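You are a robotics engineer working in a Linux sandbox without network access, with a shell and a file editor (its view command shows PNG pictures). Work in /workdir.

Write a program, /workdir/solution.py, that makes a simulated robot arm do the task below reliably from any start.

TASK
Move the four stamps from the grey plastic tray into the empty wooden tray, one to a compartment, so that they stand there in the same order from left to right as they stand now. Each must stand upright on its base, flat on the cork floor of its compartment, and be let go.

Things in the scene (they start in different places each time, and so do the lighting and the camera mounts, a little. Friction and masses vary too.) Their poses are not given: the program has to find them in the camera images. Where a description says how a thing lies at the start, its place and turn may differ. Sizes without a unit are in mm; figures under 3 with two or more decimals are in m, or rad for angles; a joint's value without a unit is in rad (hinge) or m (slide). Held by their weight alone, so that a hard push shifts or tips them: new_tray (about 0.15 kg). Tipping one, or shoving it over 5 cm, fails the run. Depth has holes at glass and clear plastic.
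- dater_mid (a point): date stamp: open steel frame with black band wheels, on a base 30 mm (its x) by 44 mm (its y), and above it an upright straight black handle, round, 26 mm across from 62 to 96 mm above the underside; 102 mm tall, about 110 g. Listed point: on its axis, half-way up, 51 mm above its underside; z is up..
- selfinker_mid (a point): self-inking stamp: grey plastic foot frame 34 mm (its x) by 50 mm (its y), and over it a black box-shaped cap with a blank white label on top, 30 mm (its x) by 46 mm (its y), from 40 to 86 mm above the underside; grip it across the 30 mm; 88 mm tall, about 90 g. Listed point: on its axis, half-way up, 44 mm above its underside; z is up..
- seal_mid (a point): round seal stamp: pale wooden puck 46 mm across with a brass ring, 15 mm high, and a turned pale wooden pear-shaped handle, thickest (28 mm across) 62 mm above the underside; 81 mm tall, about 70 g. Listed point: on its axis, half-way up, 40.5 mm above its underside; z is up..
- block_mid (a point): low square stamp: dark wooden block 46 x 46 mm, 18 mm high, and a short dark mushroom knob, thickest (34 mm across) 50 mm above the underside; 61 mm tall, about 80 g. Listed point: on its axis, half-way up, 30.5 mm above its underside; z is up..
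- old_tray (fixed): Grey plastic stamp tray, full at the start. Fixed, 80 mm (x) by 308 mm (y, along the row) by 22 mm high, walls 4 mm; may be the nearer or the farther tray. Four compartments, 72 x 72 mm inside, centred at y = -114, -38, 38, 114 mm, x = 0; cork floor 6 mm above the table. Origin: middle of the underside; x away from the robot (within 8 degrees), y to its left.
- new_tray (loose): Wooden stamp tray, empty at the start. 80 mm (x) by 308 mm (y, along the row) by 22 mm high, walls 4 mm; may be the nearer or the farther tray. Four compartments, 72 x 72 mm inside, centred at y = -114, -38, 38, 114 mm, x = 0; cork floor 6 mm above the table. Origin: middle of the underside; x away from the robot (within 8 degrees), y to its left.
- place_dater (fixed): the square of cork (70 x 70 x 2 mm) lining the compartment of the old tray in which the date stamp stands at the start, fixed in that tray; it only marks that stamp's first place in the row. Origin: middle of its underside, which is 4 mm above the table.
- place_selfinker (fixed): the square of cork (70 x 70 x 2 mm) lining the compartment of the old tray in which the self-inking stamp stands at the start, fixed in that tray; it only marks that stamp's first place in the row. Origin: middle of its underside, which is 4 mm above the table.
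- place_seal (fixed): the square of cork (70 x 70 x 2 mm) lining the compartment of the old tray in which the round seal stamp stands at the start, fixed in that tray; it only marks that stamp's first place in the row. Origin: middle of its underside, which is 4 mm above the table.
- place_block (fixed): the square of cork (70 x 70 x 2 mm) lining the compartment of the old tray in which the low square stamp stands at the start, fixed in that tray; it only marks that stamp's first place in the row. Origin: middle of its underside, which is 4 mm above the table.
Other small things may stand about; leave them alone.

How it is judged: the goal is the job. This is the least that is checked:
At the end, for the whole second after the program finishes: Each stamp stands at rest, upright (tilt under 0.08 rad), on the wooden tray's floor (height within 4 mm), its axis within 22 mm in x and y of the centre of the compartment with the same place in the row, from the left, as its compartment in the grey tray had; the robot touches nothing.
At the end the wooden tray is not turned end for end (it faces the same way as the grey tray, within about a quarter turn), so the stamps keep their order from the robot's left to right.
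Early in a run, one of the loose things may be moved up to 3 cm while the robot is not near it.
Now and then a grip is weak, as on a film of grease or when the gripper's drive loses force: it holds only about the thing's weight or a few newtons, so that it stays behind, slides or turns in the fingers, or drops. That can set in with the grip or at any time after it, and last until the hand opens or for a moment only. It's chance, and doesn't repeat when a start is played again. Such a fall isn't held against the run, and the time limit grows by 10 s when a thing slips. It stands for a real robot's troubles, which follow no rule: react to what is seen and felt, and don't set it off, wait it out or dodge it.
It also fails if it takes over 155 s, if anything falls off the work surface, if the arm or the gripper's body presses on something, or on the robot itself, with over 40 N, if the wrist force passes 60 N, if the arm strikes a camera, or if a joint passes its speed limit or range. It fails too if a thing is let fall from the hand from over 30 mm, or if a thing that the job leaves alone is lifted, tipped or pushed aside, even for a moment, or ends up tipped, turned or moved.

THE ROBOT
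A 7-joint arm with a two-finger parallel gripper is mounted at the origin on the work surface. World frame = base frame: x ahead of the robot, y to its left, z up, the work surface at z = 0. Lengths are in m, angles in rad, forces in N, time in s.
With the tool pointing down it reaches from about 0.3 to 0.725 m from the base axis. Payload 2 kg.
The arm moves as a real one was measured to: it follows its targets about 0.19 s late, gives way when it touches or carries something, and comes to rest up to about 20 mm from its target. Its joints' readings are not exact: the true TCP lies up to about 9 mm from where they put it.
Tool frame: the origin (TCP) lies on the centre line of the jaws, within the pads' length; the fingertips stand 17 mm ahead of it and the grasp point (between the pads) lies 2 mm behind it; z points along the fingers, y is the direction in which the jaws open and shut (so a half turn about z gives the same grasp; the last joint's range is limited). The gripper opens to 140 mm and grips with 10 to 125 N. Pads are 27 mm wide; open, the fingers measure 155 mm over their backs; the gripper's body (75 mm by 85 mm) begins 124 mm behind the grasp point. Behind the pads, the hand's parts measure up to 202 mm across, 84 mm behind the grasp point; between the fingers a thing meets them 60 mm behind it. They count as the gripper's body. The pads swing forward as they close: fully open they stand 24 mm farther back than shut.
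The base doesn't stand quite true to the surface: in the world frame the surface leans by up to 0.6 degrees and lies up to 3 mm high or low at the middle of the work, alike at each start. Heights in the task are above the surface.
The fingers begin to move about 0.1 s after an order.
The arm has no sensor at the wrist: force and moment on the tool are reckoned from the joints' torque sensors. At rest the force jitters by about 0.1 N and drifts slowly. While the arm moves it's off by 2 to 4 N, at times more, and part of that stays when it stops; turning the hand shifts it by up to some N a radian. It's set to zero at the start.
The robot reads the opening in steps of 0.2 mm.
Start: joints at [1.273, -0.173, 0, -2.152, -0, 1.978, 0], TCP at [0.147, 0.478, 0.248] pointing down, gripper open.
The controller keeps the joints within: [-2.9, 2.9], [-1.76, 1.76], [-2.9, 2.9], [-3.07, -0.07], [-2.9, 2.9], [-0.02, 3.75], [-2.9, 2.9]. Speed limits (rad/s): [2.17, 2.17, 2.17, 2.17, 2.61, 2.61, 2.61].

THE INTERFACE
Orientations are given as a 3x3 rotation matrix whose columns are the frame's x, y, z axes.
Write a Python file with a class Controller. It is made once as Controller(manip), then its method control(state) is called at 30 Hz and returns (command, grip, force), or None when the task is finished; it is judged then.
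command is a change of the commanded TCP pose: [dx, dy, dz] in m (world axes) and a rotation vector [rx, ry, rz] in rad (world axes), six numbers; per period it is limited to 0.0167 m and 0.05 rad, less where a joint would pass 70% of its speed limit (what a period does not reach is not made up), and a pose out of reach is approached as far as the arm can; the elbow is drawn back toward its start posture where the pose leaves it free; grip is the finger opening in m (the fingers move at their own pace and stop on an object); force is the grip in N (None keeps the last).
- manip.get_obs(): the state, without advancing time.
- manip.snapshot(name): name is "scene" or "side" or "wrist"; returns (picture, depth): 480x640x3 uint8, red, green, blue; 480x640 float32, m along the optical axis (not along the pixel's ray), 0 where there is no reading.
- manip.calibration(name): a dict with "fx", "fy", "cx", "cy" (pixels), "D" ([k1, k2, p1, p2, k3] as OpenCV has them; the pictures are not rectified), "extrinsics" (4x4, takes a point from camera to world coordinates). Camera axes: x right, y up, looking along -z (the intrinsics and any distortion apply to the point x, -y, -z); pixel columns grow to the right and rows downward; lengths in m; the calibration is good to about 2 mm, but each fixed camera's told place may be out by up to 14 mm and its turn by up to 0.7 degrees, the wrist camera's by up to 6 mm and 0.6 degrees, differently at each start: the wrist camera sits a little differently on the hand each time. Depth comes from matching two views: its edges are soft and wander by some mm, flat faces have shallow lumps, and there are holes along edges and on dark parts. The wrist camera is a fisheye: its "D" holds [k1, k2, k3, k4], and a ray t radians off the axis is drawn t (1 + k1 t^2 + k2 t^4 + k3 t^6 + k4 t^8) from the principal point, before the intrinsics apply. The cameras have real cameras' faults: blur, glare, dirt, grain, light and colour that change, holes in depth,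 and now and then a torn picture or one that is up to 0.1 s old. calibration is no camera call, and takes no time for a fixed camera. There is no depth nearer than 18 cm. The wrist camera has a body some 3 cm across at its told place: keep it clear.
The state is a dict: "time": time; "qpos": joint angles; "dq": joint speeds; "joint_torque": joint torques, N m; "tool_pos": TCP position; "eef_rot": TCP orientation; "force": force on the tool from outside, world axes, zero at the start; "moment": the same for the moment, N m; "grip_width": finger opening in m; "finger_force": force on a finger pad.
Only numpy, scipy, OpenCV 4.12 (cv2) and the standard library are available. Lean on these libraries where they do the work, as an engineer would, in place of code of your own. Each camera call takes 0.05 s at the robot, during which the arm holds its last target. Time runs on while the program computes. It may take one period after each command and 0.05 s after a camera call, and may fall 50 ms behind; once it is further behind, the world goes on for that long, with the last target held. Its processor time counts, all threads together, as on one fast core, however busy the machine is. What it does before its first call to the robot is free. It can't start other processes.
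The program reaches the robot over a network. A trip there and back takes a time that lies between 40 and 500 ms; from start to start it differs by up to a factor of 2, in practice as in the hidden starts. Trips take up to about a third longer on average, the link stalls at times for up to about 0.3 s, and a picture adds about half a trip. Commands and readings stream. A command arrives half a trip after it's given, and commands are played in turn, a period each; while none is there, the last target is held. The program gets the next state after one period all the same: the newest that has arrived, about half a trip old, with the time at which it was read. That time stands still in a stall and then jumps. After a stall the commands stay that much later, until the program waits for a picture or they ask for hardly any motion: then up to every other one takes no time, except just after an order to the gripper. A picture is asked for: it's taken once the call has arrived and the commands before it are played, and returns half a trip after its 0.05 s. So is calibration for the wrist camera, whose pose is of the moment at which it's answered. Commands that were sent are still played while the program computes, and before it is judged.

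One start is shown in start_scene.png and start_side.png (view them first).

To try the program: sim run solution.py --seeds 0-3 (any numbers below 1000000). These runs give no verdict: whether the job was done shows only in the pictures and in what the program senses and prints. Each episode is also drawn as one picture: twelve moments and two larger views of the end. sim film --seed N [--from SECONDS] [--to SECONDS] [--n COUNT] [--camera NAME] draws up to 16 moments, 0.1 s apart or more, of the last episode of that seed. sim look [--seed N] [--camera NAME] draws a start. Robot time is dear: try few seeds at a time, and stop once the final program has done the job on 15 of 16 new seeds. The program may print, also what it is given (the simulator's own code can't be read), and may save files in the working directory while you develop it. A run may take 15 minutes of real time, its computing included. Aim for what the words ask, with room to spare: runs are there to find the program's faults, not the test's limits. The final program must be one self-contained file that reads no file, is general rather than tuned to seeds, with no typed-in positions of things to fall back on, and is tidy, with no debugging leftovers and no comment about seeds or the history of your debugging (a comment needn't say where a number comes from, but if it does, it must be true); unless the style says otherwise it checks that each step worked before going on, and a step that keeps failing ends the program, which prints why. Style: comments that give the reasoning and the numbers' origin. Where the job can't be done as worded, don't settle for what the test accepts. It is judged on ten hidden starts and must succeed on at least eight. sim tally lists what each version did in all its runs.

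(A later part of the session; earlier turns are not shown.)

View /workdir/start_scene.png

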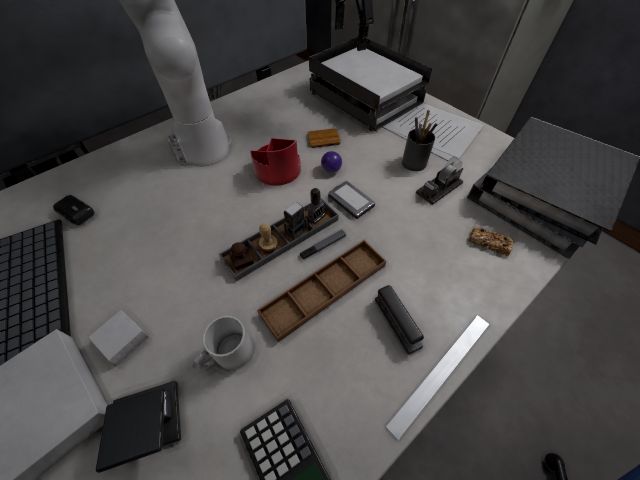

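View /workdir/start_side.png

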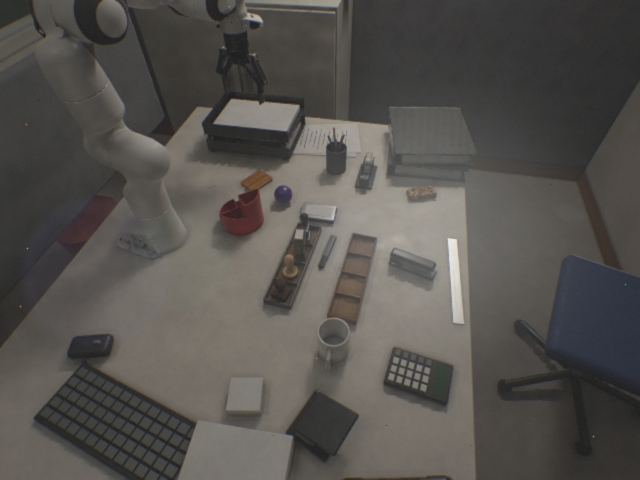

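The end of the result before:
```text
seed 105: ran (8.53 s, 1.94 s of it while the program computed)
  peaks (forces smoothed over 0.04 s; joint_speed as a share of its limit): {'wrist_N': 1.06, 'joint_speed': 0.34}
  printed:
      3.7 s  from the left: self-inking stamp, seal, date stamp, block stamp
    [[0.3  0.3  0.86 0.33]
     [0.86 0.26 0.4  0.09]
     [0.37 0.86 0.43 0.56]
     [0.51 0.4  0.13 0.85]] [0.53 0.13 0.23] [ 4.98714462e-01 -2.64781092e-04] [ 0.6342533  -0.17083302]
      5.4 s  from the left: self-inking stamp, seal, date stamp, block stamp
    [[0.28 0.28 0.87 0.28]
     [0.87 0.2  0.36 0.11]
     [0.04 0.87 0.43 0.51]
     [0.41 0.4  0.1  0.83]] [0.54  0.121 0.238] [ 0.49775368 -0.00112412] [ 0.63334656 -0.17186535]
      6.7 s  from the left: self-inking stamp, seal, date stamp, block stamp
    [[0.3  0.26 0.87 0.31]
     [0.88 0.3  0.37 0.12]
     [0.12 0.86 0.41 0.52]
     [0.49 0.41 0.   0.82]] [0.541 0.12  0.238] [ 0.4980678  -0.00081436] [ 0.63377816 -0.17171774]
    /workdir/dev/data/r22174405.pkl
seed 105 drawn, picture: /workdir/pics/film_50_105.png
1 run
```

```bash
cd /workdir && sim run solution.py --seeds 200-207 2>&1 | tail -120
```

```text
seed 200: ran (63.67 s, 4.03 s of it while the program computed)
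  peaks (forces smoothed over 0.04 s; joint_speed as a share of its limit): {'wrist_N': 6.13, 'joint_speed': 0.45}
  printed:
      3.5 s  from the left: block stamp, self-inking stamp, date stamp, seal
     17.8 s  seal: in place, 0, 2 mm off the middle
     32.3 s  date stamp: in place, 0, -0 mm off the middle
     46.1 s  self-inking stamp: in place, -0, -0 mm off the middle
     60.5 s  block stamp: in place, 1, 0 mm off the middle
     62.0 s  done: all four stamps stand in the wooden tray
seed 201: ran (64.98 s, 4.08 s of it while the program computed)
  peaks (forces smoothed over 0.04 s; joint_speed as a share of its limit): {'wrist_N': 4.83, 'joint_speed': 0.46}
  printed:
      3.5 s  from the left: block stamp, self-inking stamp, seal, date stamp
     18.0 s  block stamp: in place, 1, -0 mm off the middle
     32.5 s  self-inking stamp: in place, -1, 1 mm off the middle
     47.0 s  seal: in place, 0, 1 mm off the middle
     61.4 s  date stamp: in place, -1, 0 mm off the middle
     63.3 s  done: all four stamps stand in the wooden tray
seed 202: ran (69.0 s, 4.03 s of it while the program computed)
  peaks (forces smoothed over 0.04 s; joint_speed as a share of its limit): {'wrist_N': 6.28, 'joint_speed': 0.45}
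  printed:
      4.2 s  from the left: date stamp, block stamp, self-inking stamp, seal
     19.4 s  seal: in place, 1, 1 mm off the middle
     35.5 s  self-inking stamp: in place, -1, 0 mm off the middle
     51.2 s  block stamp: in place, 0, -1 mm off the middle
     65.6 s  date stamp: in place, -1, 2 mm off the middle
     67.4 s  done: all four stamps stand in the wooden tray
seed 203: ran (74.23 s, 3.92 s of it while the program computed)
  peaks (forces smoothed over 0.04 s; joint_speed as a share of its limit): {'wrist_N': 8.93, 'joint_speed': 0.45}
  printed:
      4.3 s  from the left: self-inking stamp, seal, block stamp, date stamp
     20.1 s  self-inking stamp: in place, 2, -1 mm off the middle
     36.7 s  seal: in place, 2, 1 mm off the middle
     54.3 s  block stamp: in place, 0, -1 mm off the middle
     70.0 s  date stamp: in place, -1, 1 mm off the middle
     72.6 s  done: all four stamps stand in the wooden tray
seed 204: ran (65.01 s, 3.84 s of it while the program computed)
  peaks (forces smoothed over 0.04 s; joint_speed as a share of its limit): {'wrist_N': 5.77, 'joint_speed': 0.35}
  printed:
      4.2 s  from the left: seal, date stamp, block stamp, self-inking stamp
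     18.7 s  self-inking stamp: in place, -1, 0 mm off the middle
     33.2 s  block stamp: in place, 0, 1 mm off the middle
     47.3 s  date stamp: in place, -0, 2 mm off the middle
     61.8 s  seal: in place, 1, 1 mm off the middle
     63.4 s  done: all four stamps stand in the wooden tray
seed 205: ran (66.91 s, 3.67 s of it while the program computed)
  peaks (forces smoothed over 0.04 s; joint_speed as a share of its limit): {'wrist_N': 8.07, 'joint_speed': 0.43}
  printed:
      4.2 s  from the left: block stamp, date stamp, seal, self-inking stamp
     19.3 s  self-inking stamp: in place, 0, 1 mm off the middle
     34.0 s  seal: in place, 1, 0 mm off the middle
     48.1 s  date stamp: in place, -0, 1 mm off the middle
     63.2 s  block stamp: in place, 1, -0 mm off the middle
     65.3 s  done: all four stamps stand in the wooden tray
seed 206: ran (63.72 s, 4.12 s of it while the program computed)
  peaks (forces smoothed over 0.04 s; joint_speed as a share of its limit): {'wrist_N': 5.69, 'joint_speed': 0.4}
  printed:
      4.1 s  from the left: block stamp, date stamp, seal, self-inking stamp
     18.8 s  self-inking stamp: in place, 0, -0 mm off the middle
     32.9 s  seal: in place, 1, -1 mm off the middle
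     46.2 s  date stamp: in place, -0, 0 mm off the middle
     60.5 s  block stamp: in place, 1, -1 mm off the middle
     62.1 s  done: all four stamps stand in the wooden tray
seed 207: ran (65.54 s, 4.03 s of it while the program computed)
  peaks (forces smoothed over 0.04 s; joint_speed as a share of its limit): {'wrist_N': 6.14, 'joint_speed': 0.37}
  printed:
      4.5 s  from the left: date stamp, block stamp, seal, self-inking stamp
     19.5 s  self-inking stamp: in place, 1, 1 mm off the middle
     33.8 s  seal: in place, -0, -1 mm off the middle
     48.0 s  block stamp: in place, 1, -1 mm off the middle
     62.1 s  date stamp: in place, -1, 1 mm off the middle
     63.9 s  done: all four stamps stand in the wooden tray
seed 200 drawn, picture: /workdir/pics/film_58_200.png
seed 201 drawn, picture: /workdir/pics/film_58_201.png
seed 202 drawn, picture: /workdir/pics/film_58_202.png
seed 203 drawn, picture: /workdir/pics/film_58_203.png
seed 204 drawn, picture: /workdir/pics/film_58_204.png
seed 205 drawn, picture: /workdir/pics/film_58_205.png
seed 206 drawn, picture: /workdir/pics/film_58_206.png
seed 207 drawn, picture: /workdir/pics/film_58_207.png
8 run
```

```bash
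cd /workdir && sim run solution.py --seeds 208-215 2>&1 | tail -120
```

```text
seed 208: ran (60.83 s, 3.91 s of it while the program computed)
  peaks (forces smoothed over 0.04 s; joint_speed as a share of its limit): {'wrist_N': 6.63, 'joint_speed': 0.38}
  printed:
      3.8 s  from the left: seal, self-inking stamp, date stamp, block stamp
     17.6 s  seal: in place, 1, 2 mm off the middle
     30.7 s  self-inking stamp: in place, -2, -1 mm off the middle
     43.8 s  date stamp: in place, -2, 1 mm off the middle
     57.2 s  block stamp: in place, -0, -2 mm off the middle
     59.2 s  done: all four stamps stand in the wooden tray
seed 209: ran (67.35 s, 4.02 s of it while the program computed)
  peaks (forces smoothed over 0.04 s; joint_speed as a share of its limit): {'wrist_N': 8.42, 'joint_speed': 0.41}
  printed:
      4.2 s  from the left: seal, self-inking stamp, date stamp, block stamp
     20.4 s  block stamp: in place, 0, -5 mm off the middle
     35.0 s  date stamp: in place, 1, -1 mm off the middle
     49.2 s  self-inking stamp: in place, 1, 1 mm off the middle
     63.9 s  seal: in place, 0, 0 mm off the middle
     65.7 s  done: all four stamps stand in the wooden tray
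seed 210: ran (70.44 s, 4.05 s of it while the program computed)
  peaks (forces smoothed over 0.04 s; joint_speed as a share of its limit): {'wrist_N': 10.63, 'joint_speed': 0.41}
  printed:
      3.8 s  from the left: self-inking stamp, seal, block stamp, date stamp
     18.1 s  date stamp: in place, -1, 1 mm off the middle
     34.9 s  block stamp: in place, 1, -0 mm off the middle
     50.4 s  seal: in place, 1, -0 mm off the middle
     67.1 s  self-inking stamp: in place, 1, -4 mm off the middle
     68.8 s  done: all four stamps stand in the wooden tray
seed 211: ran (67.14 s, 3.85 s of it while the program computed)
  peaks (forces smoothed over 0.04 s; joint_speed as a share of its limit): {'wrist_N': 5.32, 'joint_speed': 0.43}
  printed:
      4.3 s  from the left: seal, block stamp, self-inking stamp, date stamp
     19.2 s  seal: in place, 1, 2 mm off the middle
     33.9 s  block stamp: in place, -0, 1 mm off the middle
     48.9 s  self-inking stamp: in place, -0, -0 mm off the middle
     63.5 s  date stamp: in place, -0, 2 mm off the middle
     65.5 s  done: all four stamps stand in the wooden tray
seed 212: ran (74.6 s, 4.33 s of it while the program computed)
  peaks (forces smoothed over 0.04 s; joint_speed as a share of its limit): {'wrist_N': 10.01, 'joint_speed': 0.42}
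  printed:
      4.3 s  from the left: block stamp, self-inking stamp, date stamp, seal
     20.3 s  block stamp: in place, 1, -1 mm off the middle
     35.3 s  self-inking stamp: in place, 1, -3 mm off the middle
     41.1 s  date stamp: it slipped out of the fingers
     55.4 s  date stamp: in place, -1, 2 mm off the middle
     70.9 s  seal: in place, -0, -2 mm off the middle
     72.9 s  done: all four stamps stand in the wooden tray
seed 213: ran (62.43 s, 3.93 s of it while the program computed)
  peaks (forces smoothed over 0.04 s; joint_speed as a share of its limit): {'wrist_N': 7.69, 'joint_speed': 0.42}
  printed:
      4.0 s  from the left: block stamp, date stamp, seal, self-inking stamp
     18.0 s  self-inking stamp: in place, -1, 1 mm off the middle
     31.6 s  seal: in place, -0, 2 mm off the middle
     45.2 s  date stamp: in place, -1, 1 mm off the middle
     59.2 s  block stamp: in place, 1, 1 mm off the middle
     60.8 s  done: all four stamps stand in the wooden tray
seed 214: ran (68.3 s, 4.01 s of it while the program computed)
  peaks (forces smoothed over 0.04 s; joint_speed as a share of its limit): {'wrist_N': 6.72, 'joint_speed': 0.45}
  printed:
      4.2 s  from the left: block stamp, self-inking stamp, date stamp, seal
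     19.6 s  block stamp: in place, 0, 1 mm off the middle
     34.2 s  self-inking stamp: in place, -1, -0 mm off the middle
     49.7 s  date stamp: in place, -1, 1 mm off the middle
     64.5 s  seal: in place, 0, 3 mm off the middle
     66.7 s  done: all four stamps stand in the wooden tray
seed 215: ran (67.64 s, 3.94 s of it while the program computed)
  peaks (forces smoothed over 0.04 s; joint_speed as a share of its limit): {'wrist_N': 5.6, 'joint_speed': 0.44}
  printed:
      4.0 s  from the left: block stamp, date stamp, self-inking stamp, seal
     19.7 s  seal: in place, 0, 2 mm off the middle
     34.2 s  self-inking stamp: in place, -0, -2 mm off the middle
     48.9 s  date stamp: in place, -1, -1 mm off the middle
     64.1 s  block stamp: in place, 2, -1 mm off the middle
     66.0 s  done: all four stamps stand in the wooden tray
seed 208 drawn, picture: /workdir/pics/film_66_208.png
seed 209 drawn, picture: /workdir/pics/film_66_209.png
seed 210 drawn, picture: /workdir/pics/film_66_210.png
seed 211 drawn, picture: /workdir/pics/film_66_211.png
seed 212 drawn, picture: /workdir/pics/film_66_212.png
seed 213 drawn, picture: /workdir/pics/film_66_213.png
seed 214 drawn, picture: /workdir/pics/film_66_214.png
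seed 215 drawn, picture: /workdir/pics/film_66_215.png
8 run
```

```bash
cd /workdir && python3 - <<'EOF'
import cv2,numpy as np,glob
for name,seeds in (('a',range(200,208)),('b',range(208,216))):
    tiles=[]
    for s in seeds:
        im=cv2.imread(glob.glob(f'pics/film_*_{s}.png')[0])
        st=cv2.resize(im[60:200,70:240],(364,300),interpolation=cv2.INTER_CUBIC)
        w=cv2.resize(im[755:945,220:380],(253,300),interpolation=cv2.INTER_CUBIC)
        sd=cv2.resize(im[830:1040,810:1020],(300,300),interpolation=cv2.INTER_CUBIC)
        t=np.hstack([st,w,sd]); cv2.putText(t,str(s),(5,25),0,.8,(0,255,255),2); tiles.append(t)
    cv2.imwrite(f'/tmp/{name}.png',np.vstack([np.hstack(tiles[i:i+2]) for i in range(0,8,2)]))
EOF
sim film --seed 212 --from 38.5 --to 43 --n 12 --camera side; sim tally | tail -20
```

View /tmp/a.png

View /tmp/b.png

```text
picture: /workdir/pics/part_1_212.png
version 1, dev/probe.py: 3 runs, on seeds 0-2; peak wrist force 2 N, highest fall 0 mm, largest shift of a thing to be left alone 0 mm
version 2, dev/probe2.py: 3 runs, on seeds 3-5; peak wrist force 12 N, highest fall 0 mm, largest shift of a thing to be left alone 1 mm
version 3, dev/wrap.py: 2 runs, on seeds 0-1; peak wrist force 8 N, highest fall 0 mm, largest shift of a thing to be left alone 0 mm
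version 4, dev/wrap.py: 3 runs, on seeds 1-3; peak wrist force 9 N, highest fall 0 mm, largest shift of a thing to be left alone 0 mm
version 5, dev/wrap.py: 8 runs, on seeds 4-11; peak wrist force 10 N, highest fall 0 mm, largest shift of a thing to be left alone 1 mm
version 6, dev/drop.py: 4 runs, on seeds 12-15; peak wrist force 9 N, highest fall 37 mm, largest shift of a thing to be left alone 29 mm
version 7, dev/drop.py: 17 runs, on seeds 12,14-23; peak wrist force 15 N, highest fall 38 mm, largest shift of a thing to be left alone 33 mm
version 8, solution.py: 8 runs, on seeds 100-107; peak wrist force 8 N, highest fall 0 mm, largest shift of a thing to be left alone 1 mm
version 9, dev/surv.py: 2 runs, on seeds 105; peak wrist force 1 N, highest fall 0 mm, largest shift of a thing to be left alone 1 mm
version 10, solution.py as it stands: 16 runs, on seeds 200-215; peak wrist force 11 N, highest fall 0 mm, largest shift of a thing to be left alone 1 mm
```

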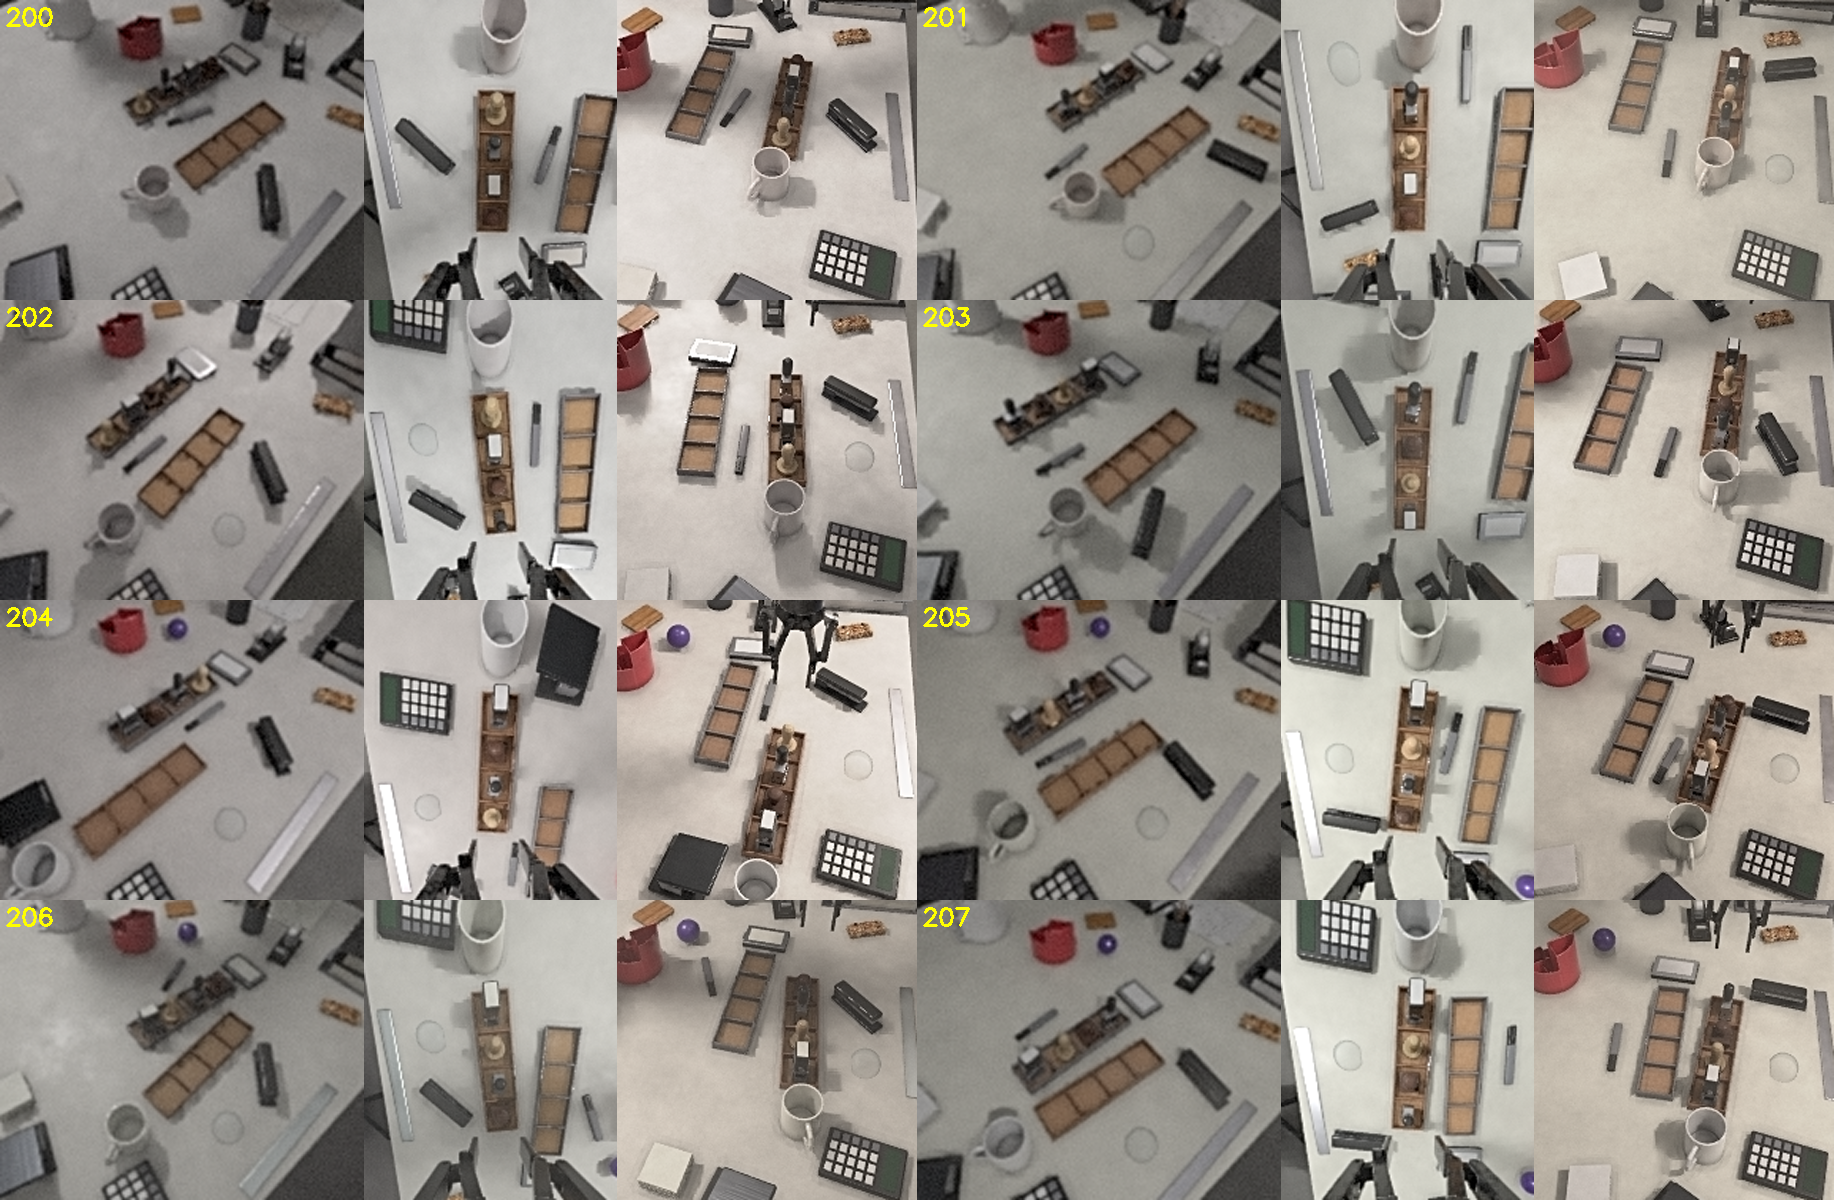

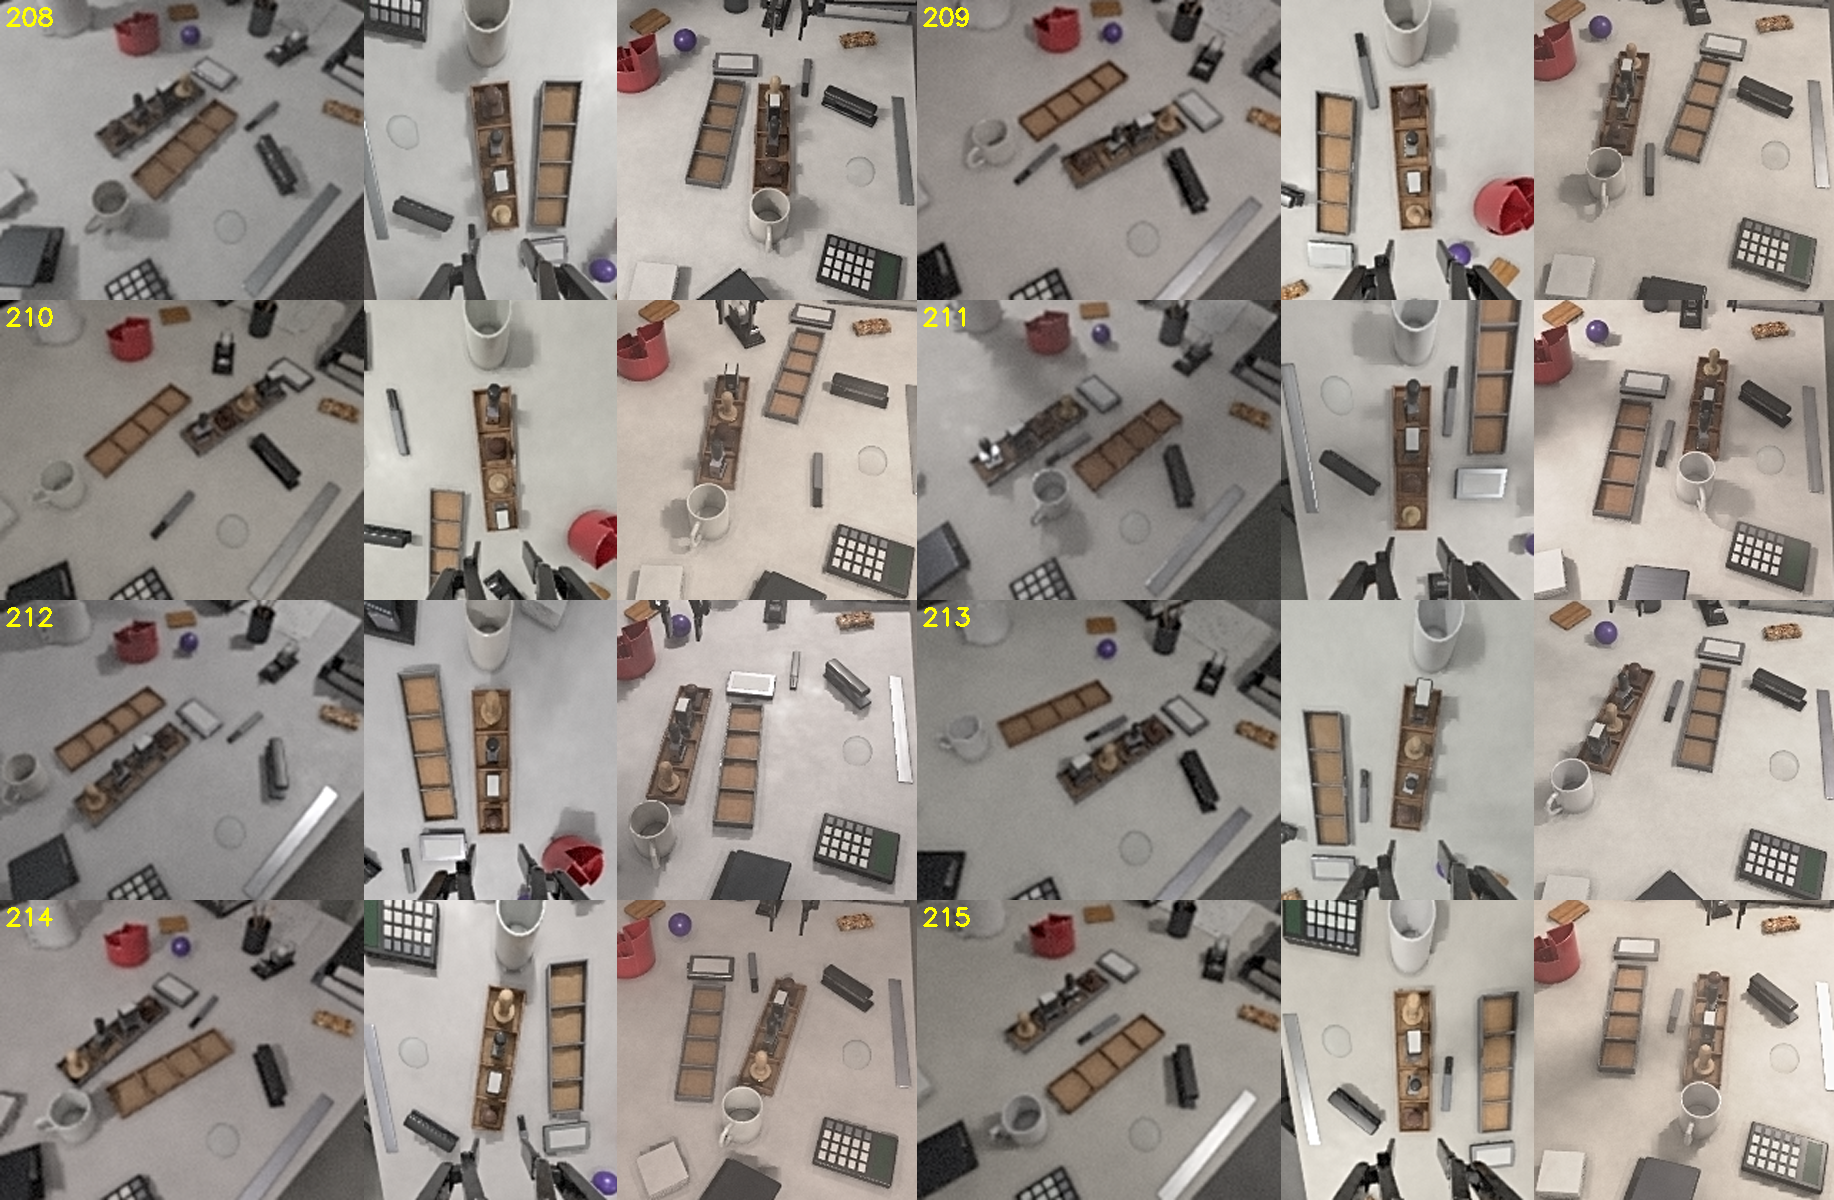

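View /workdir/pics/part_1_212.png

```bash
cd /workdir && grep -niE 'seed|debug|todo|fixme|open\(|pickle|import os|print\(' solution.py; python3 -m pyflakes solution.py 2>&1 | head; awk 'length>100' solution.py | wc -l
```

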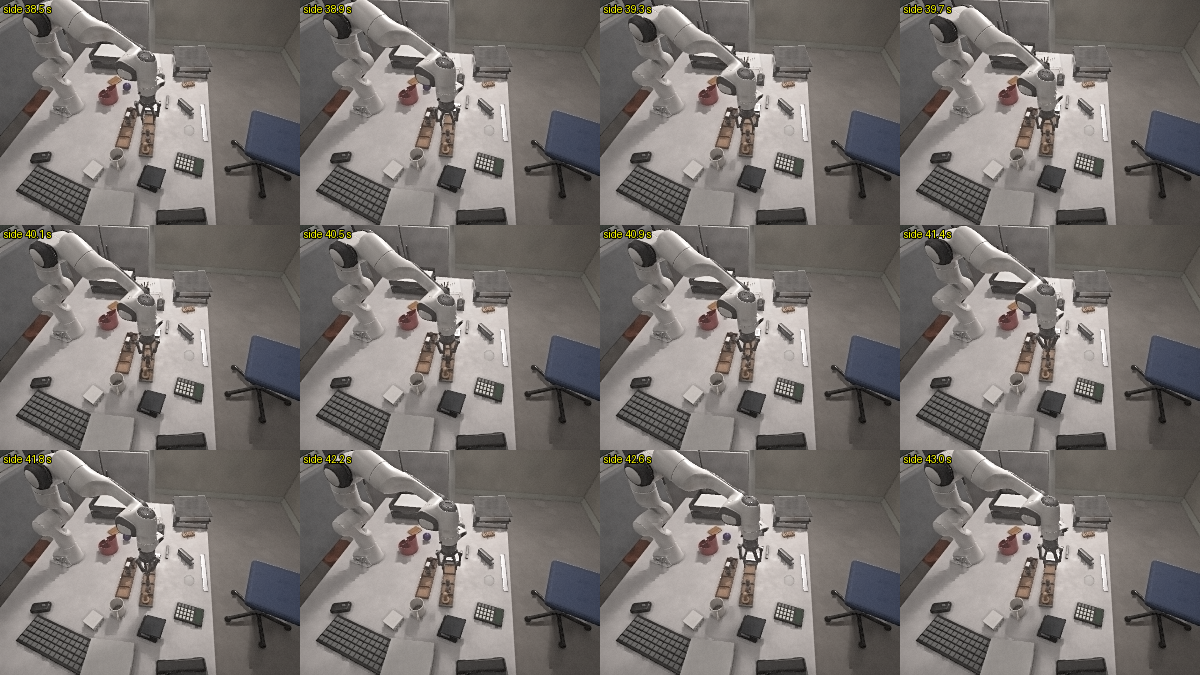

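```text
806:        print(f"{self.arm.state['time']:5.1f} s  {text}")
0
```

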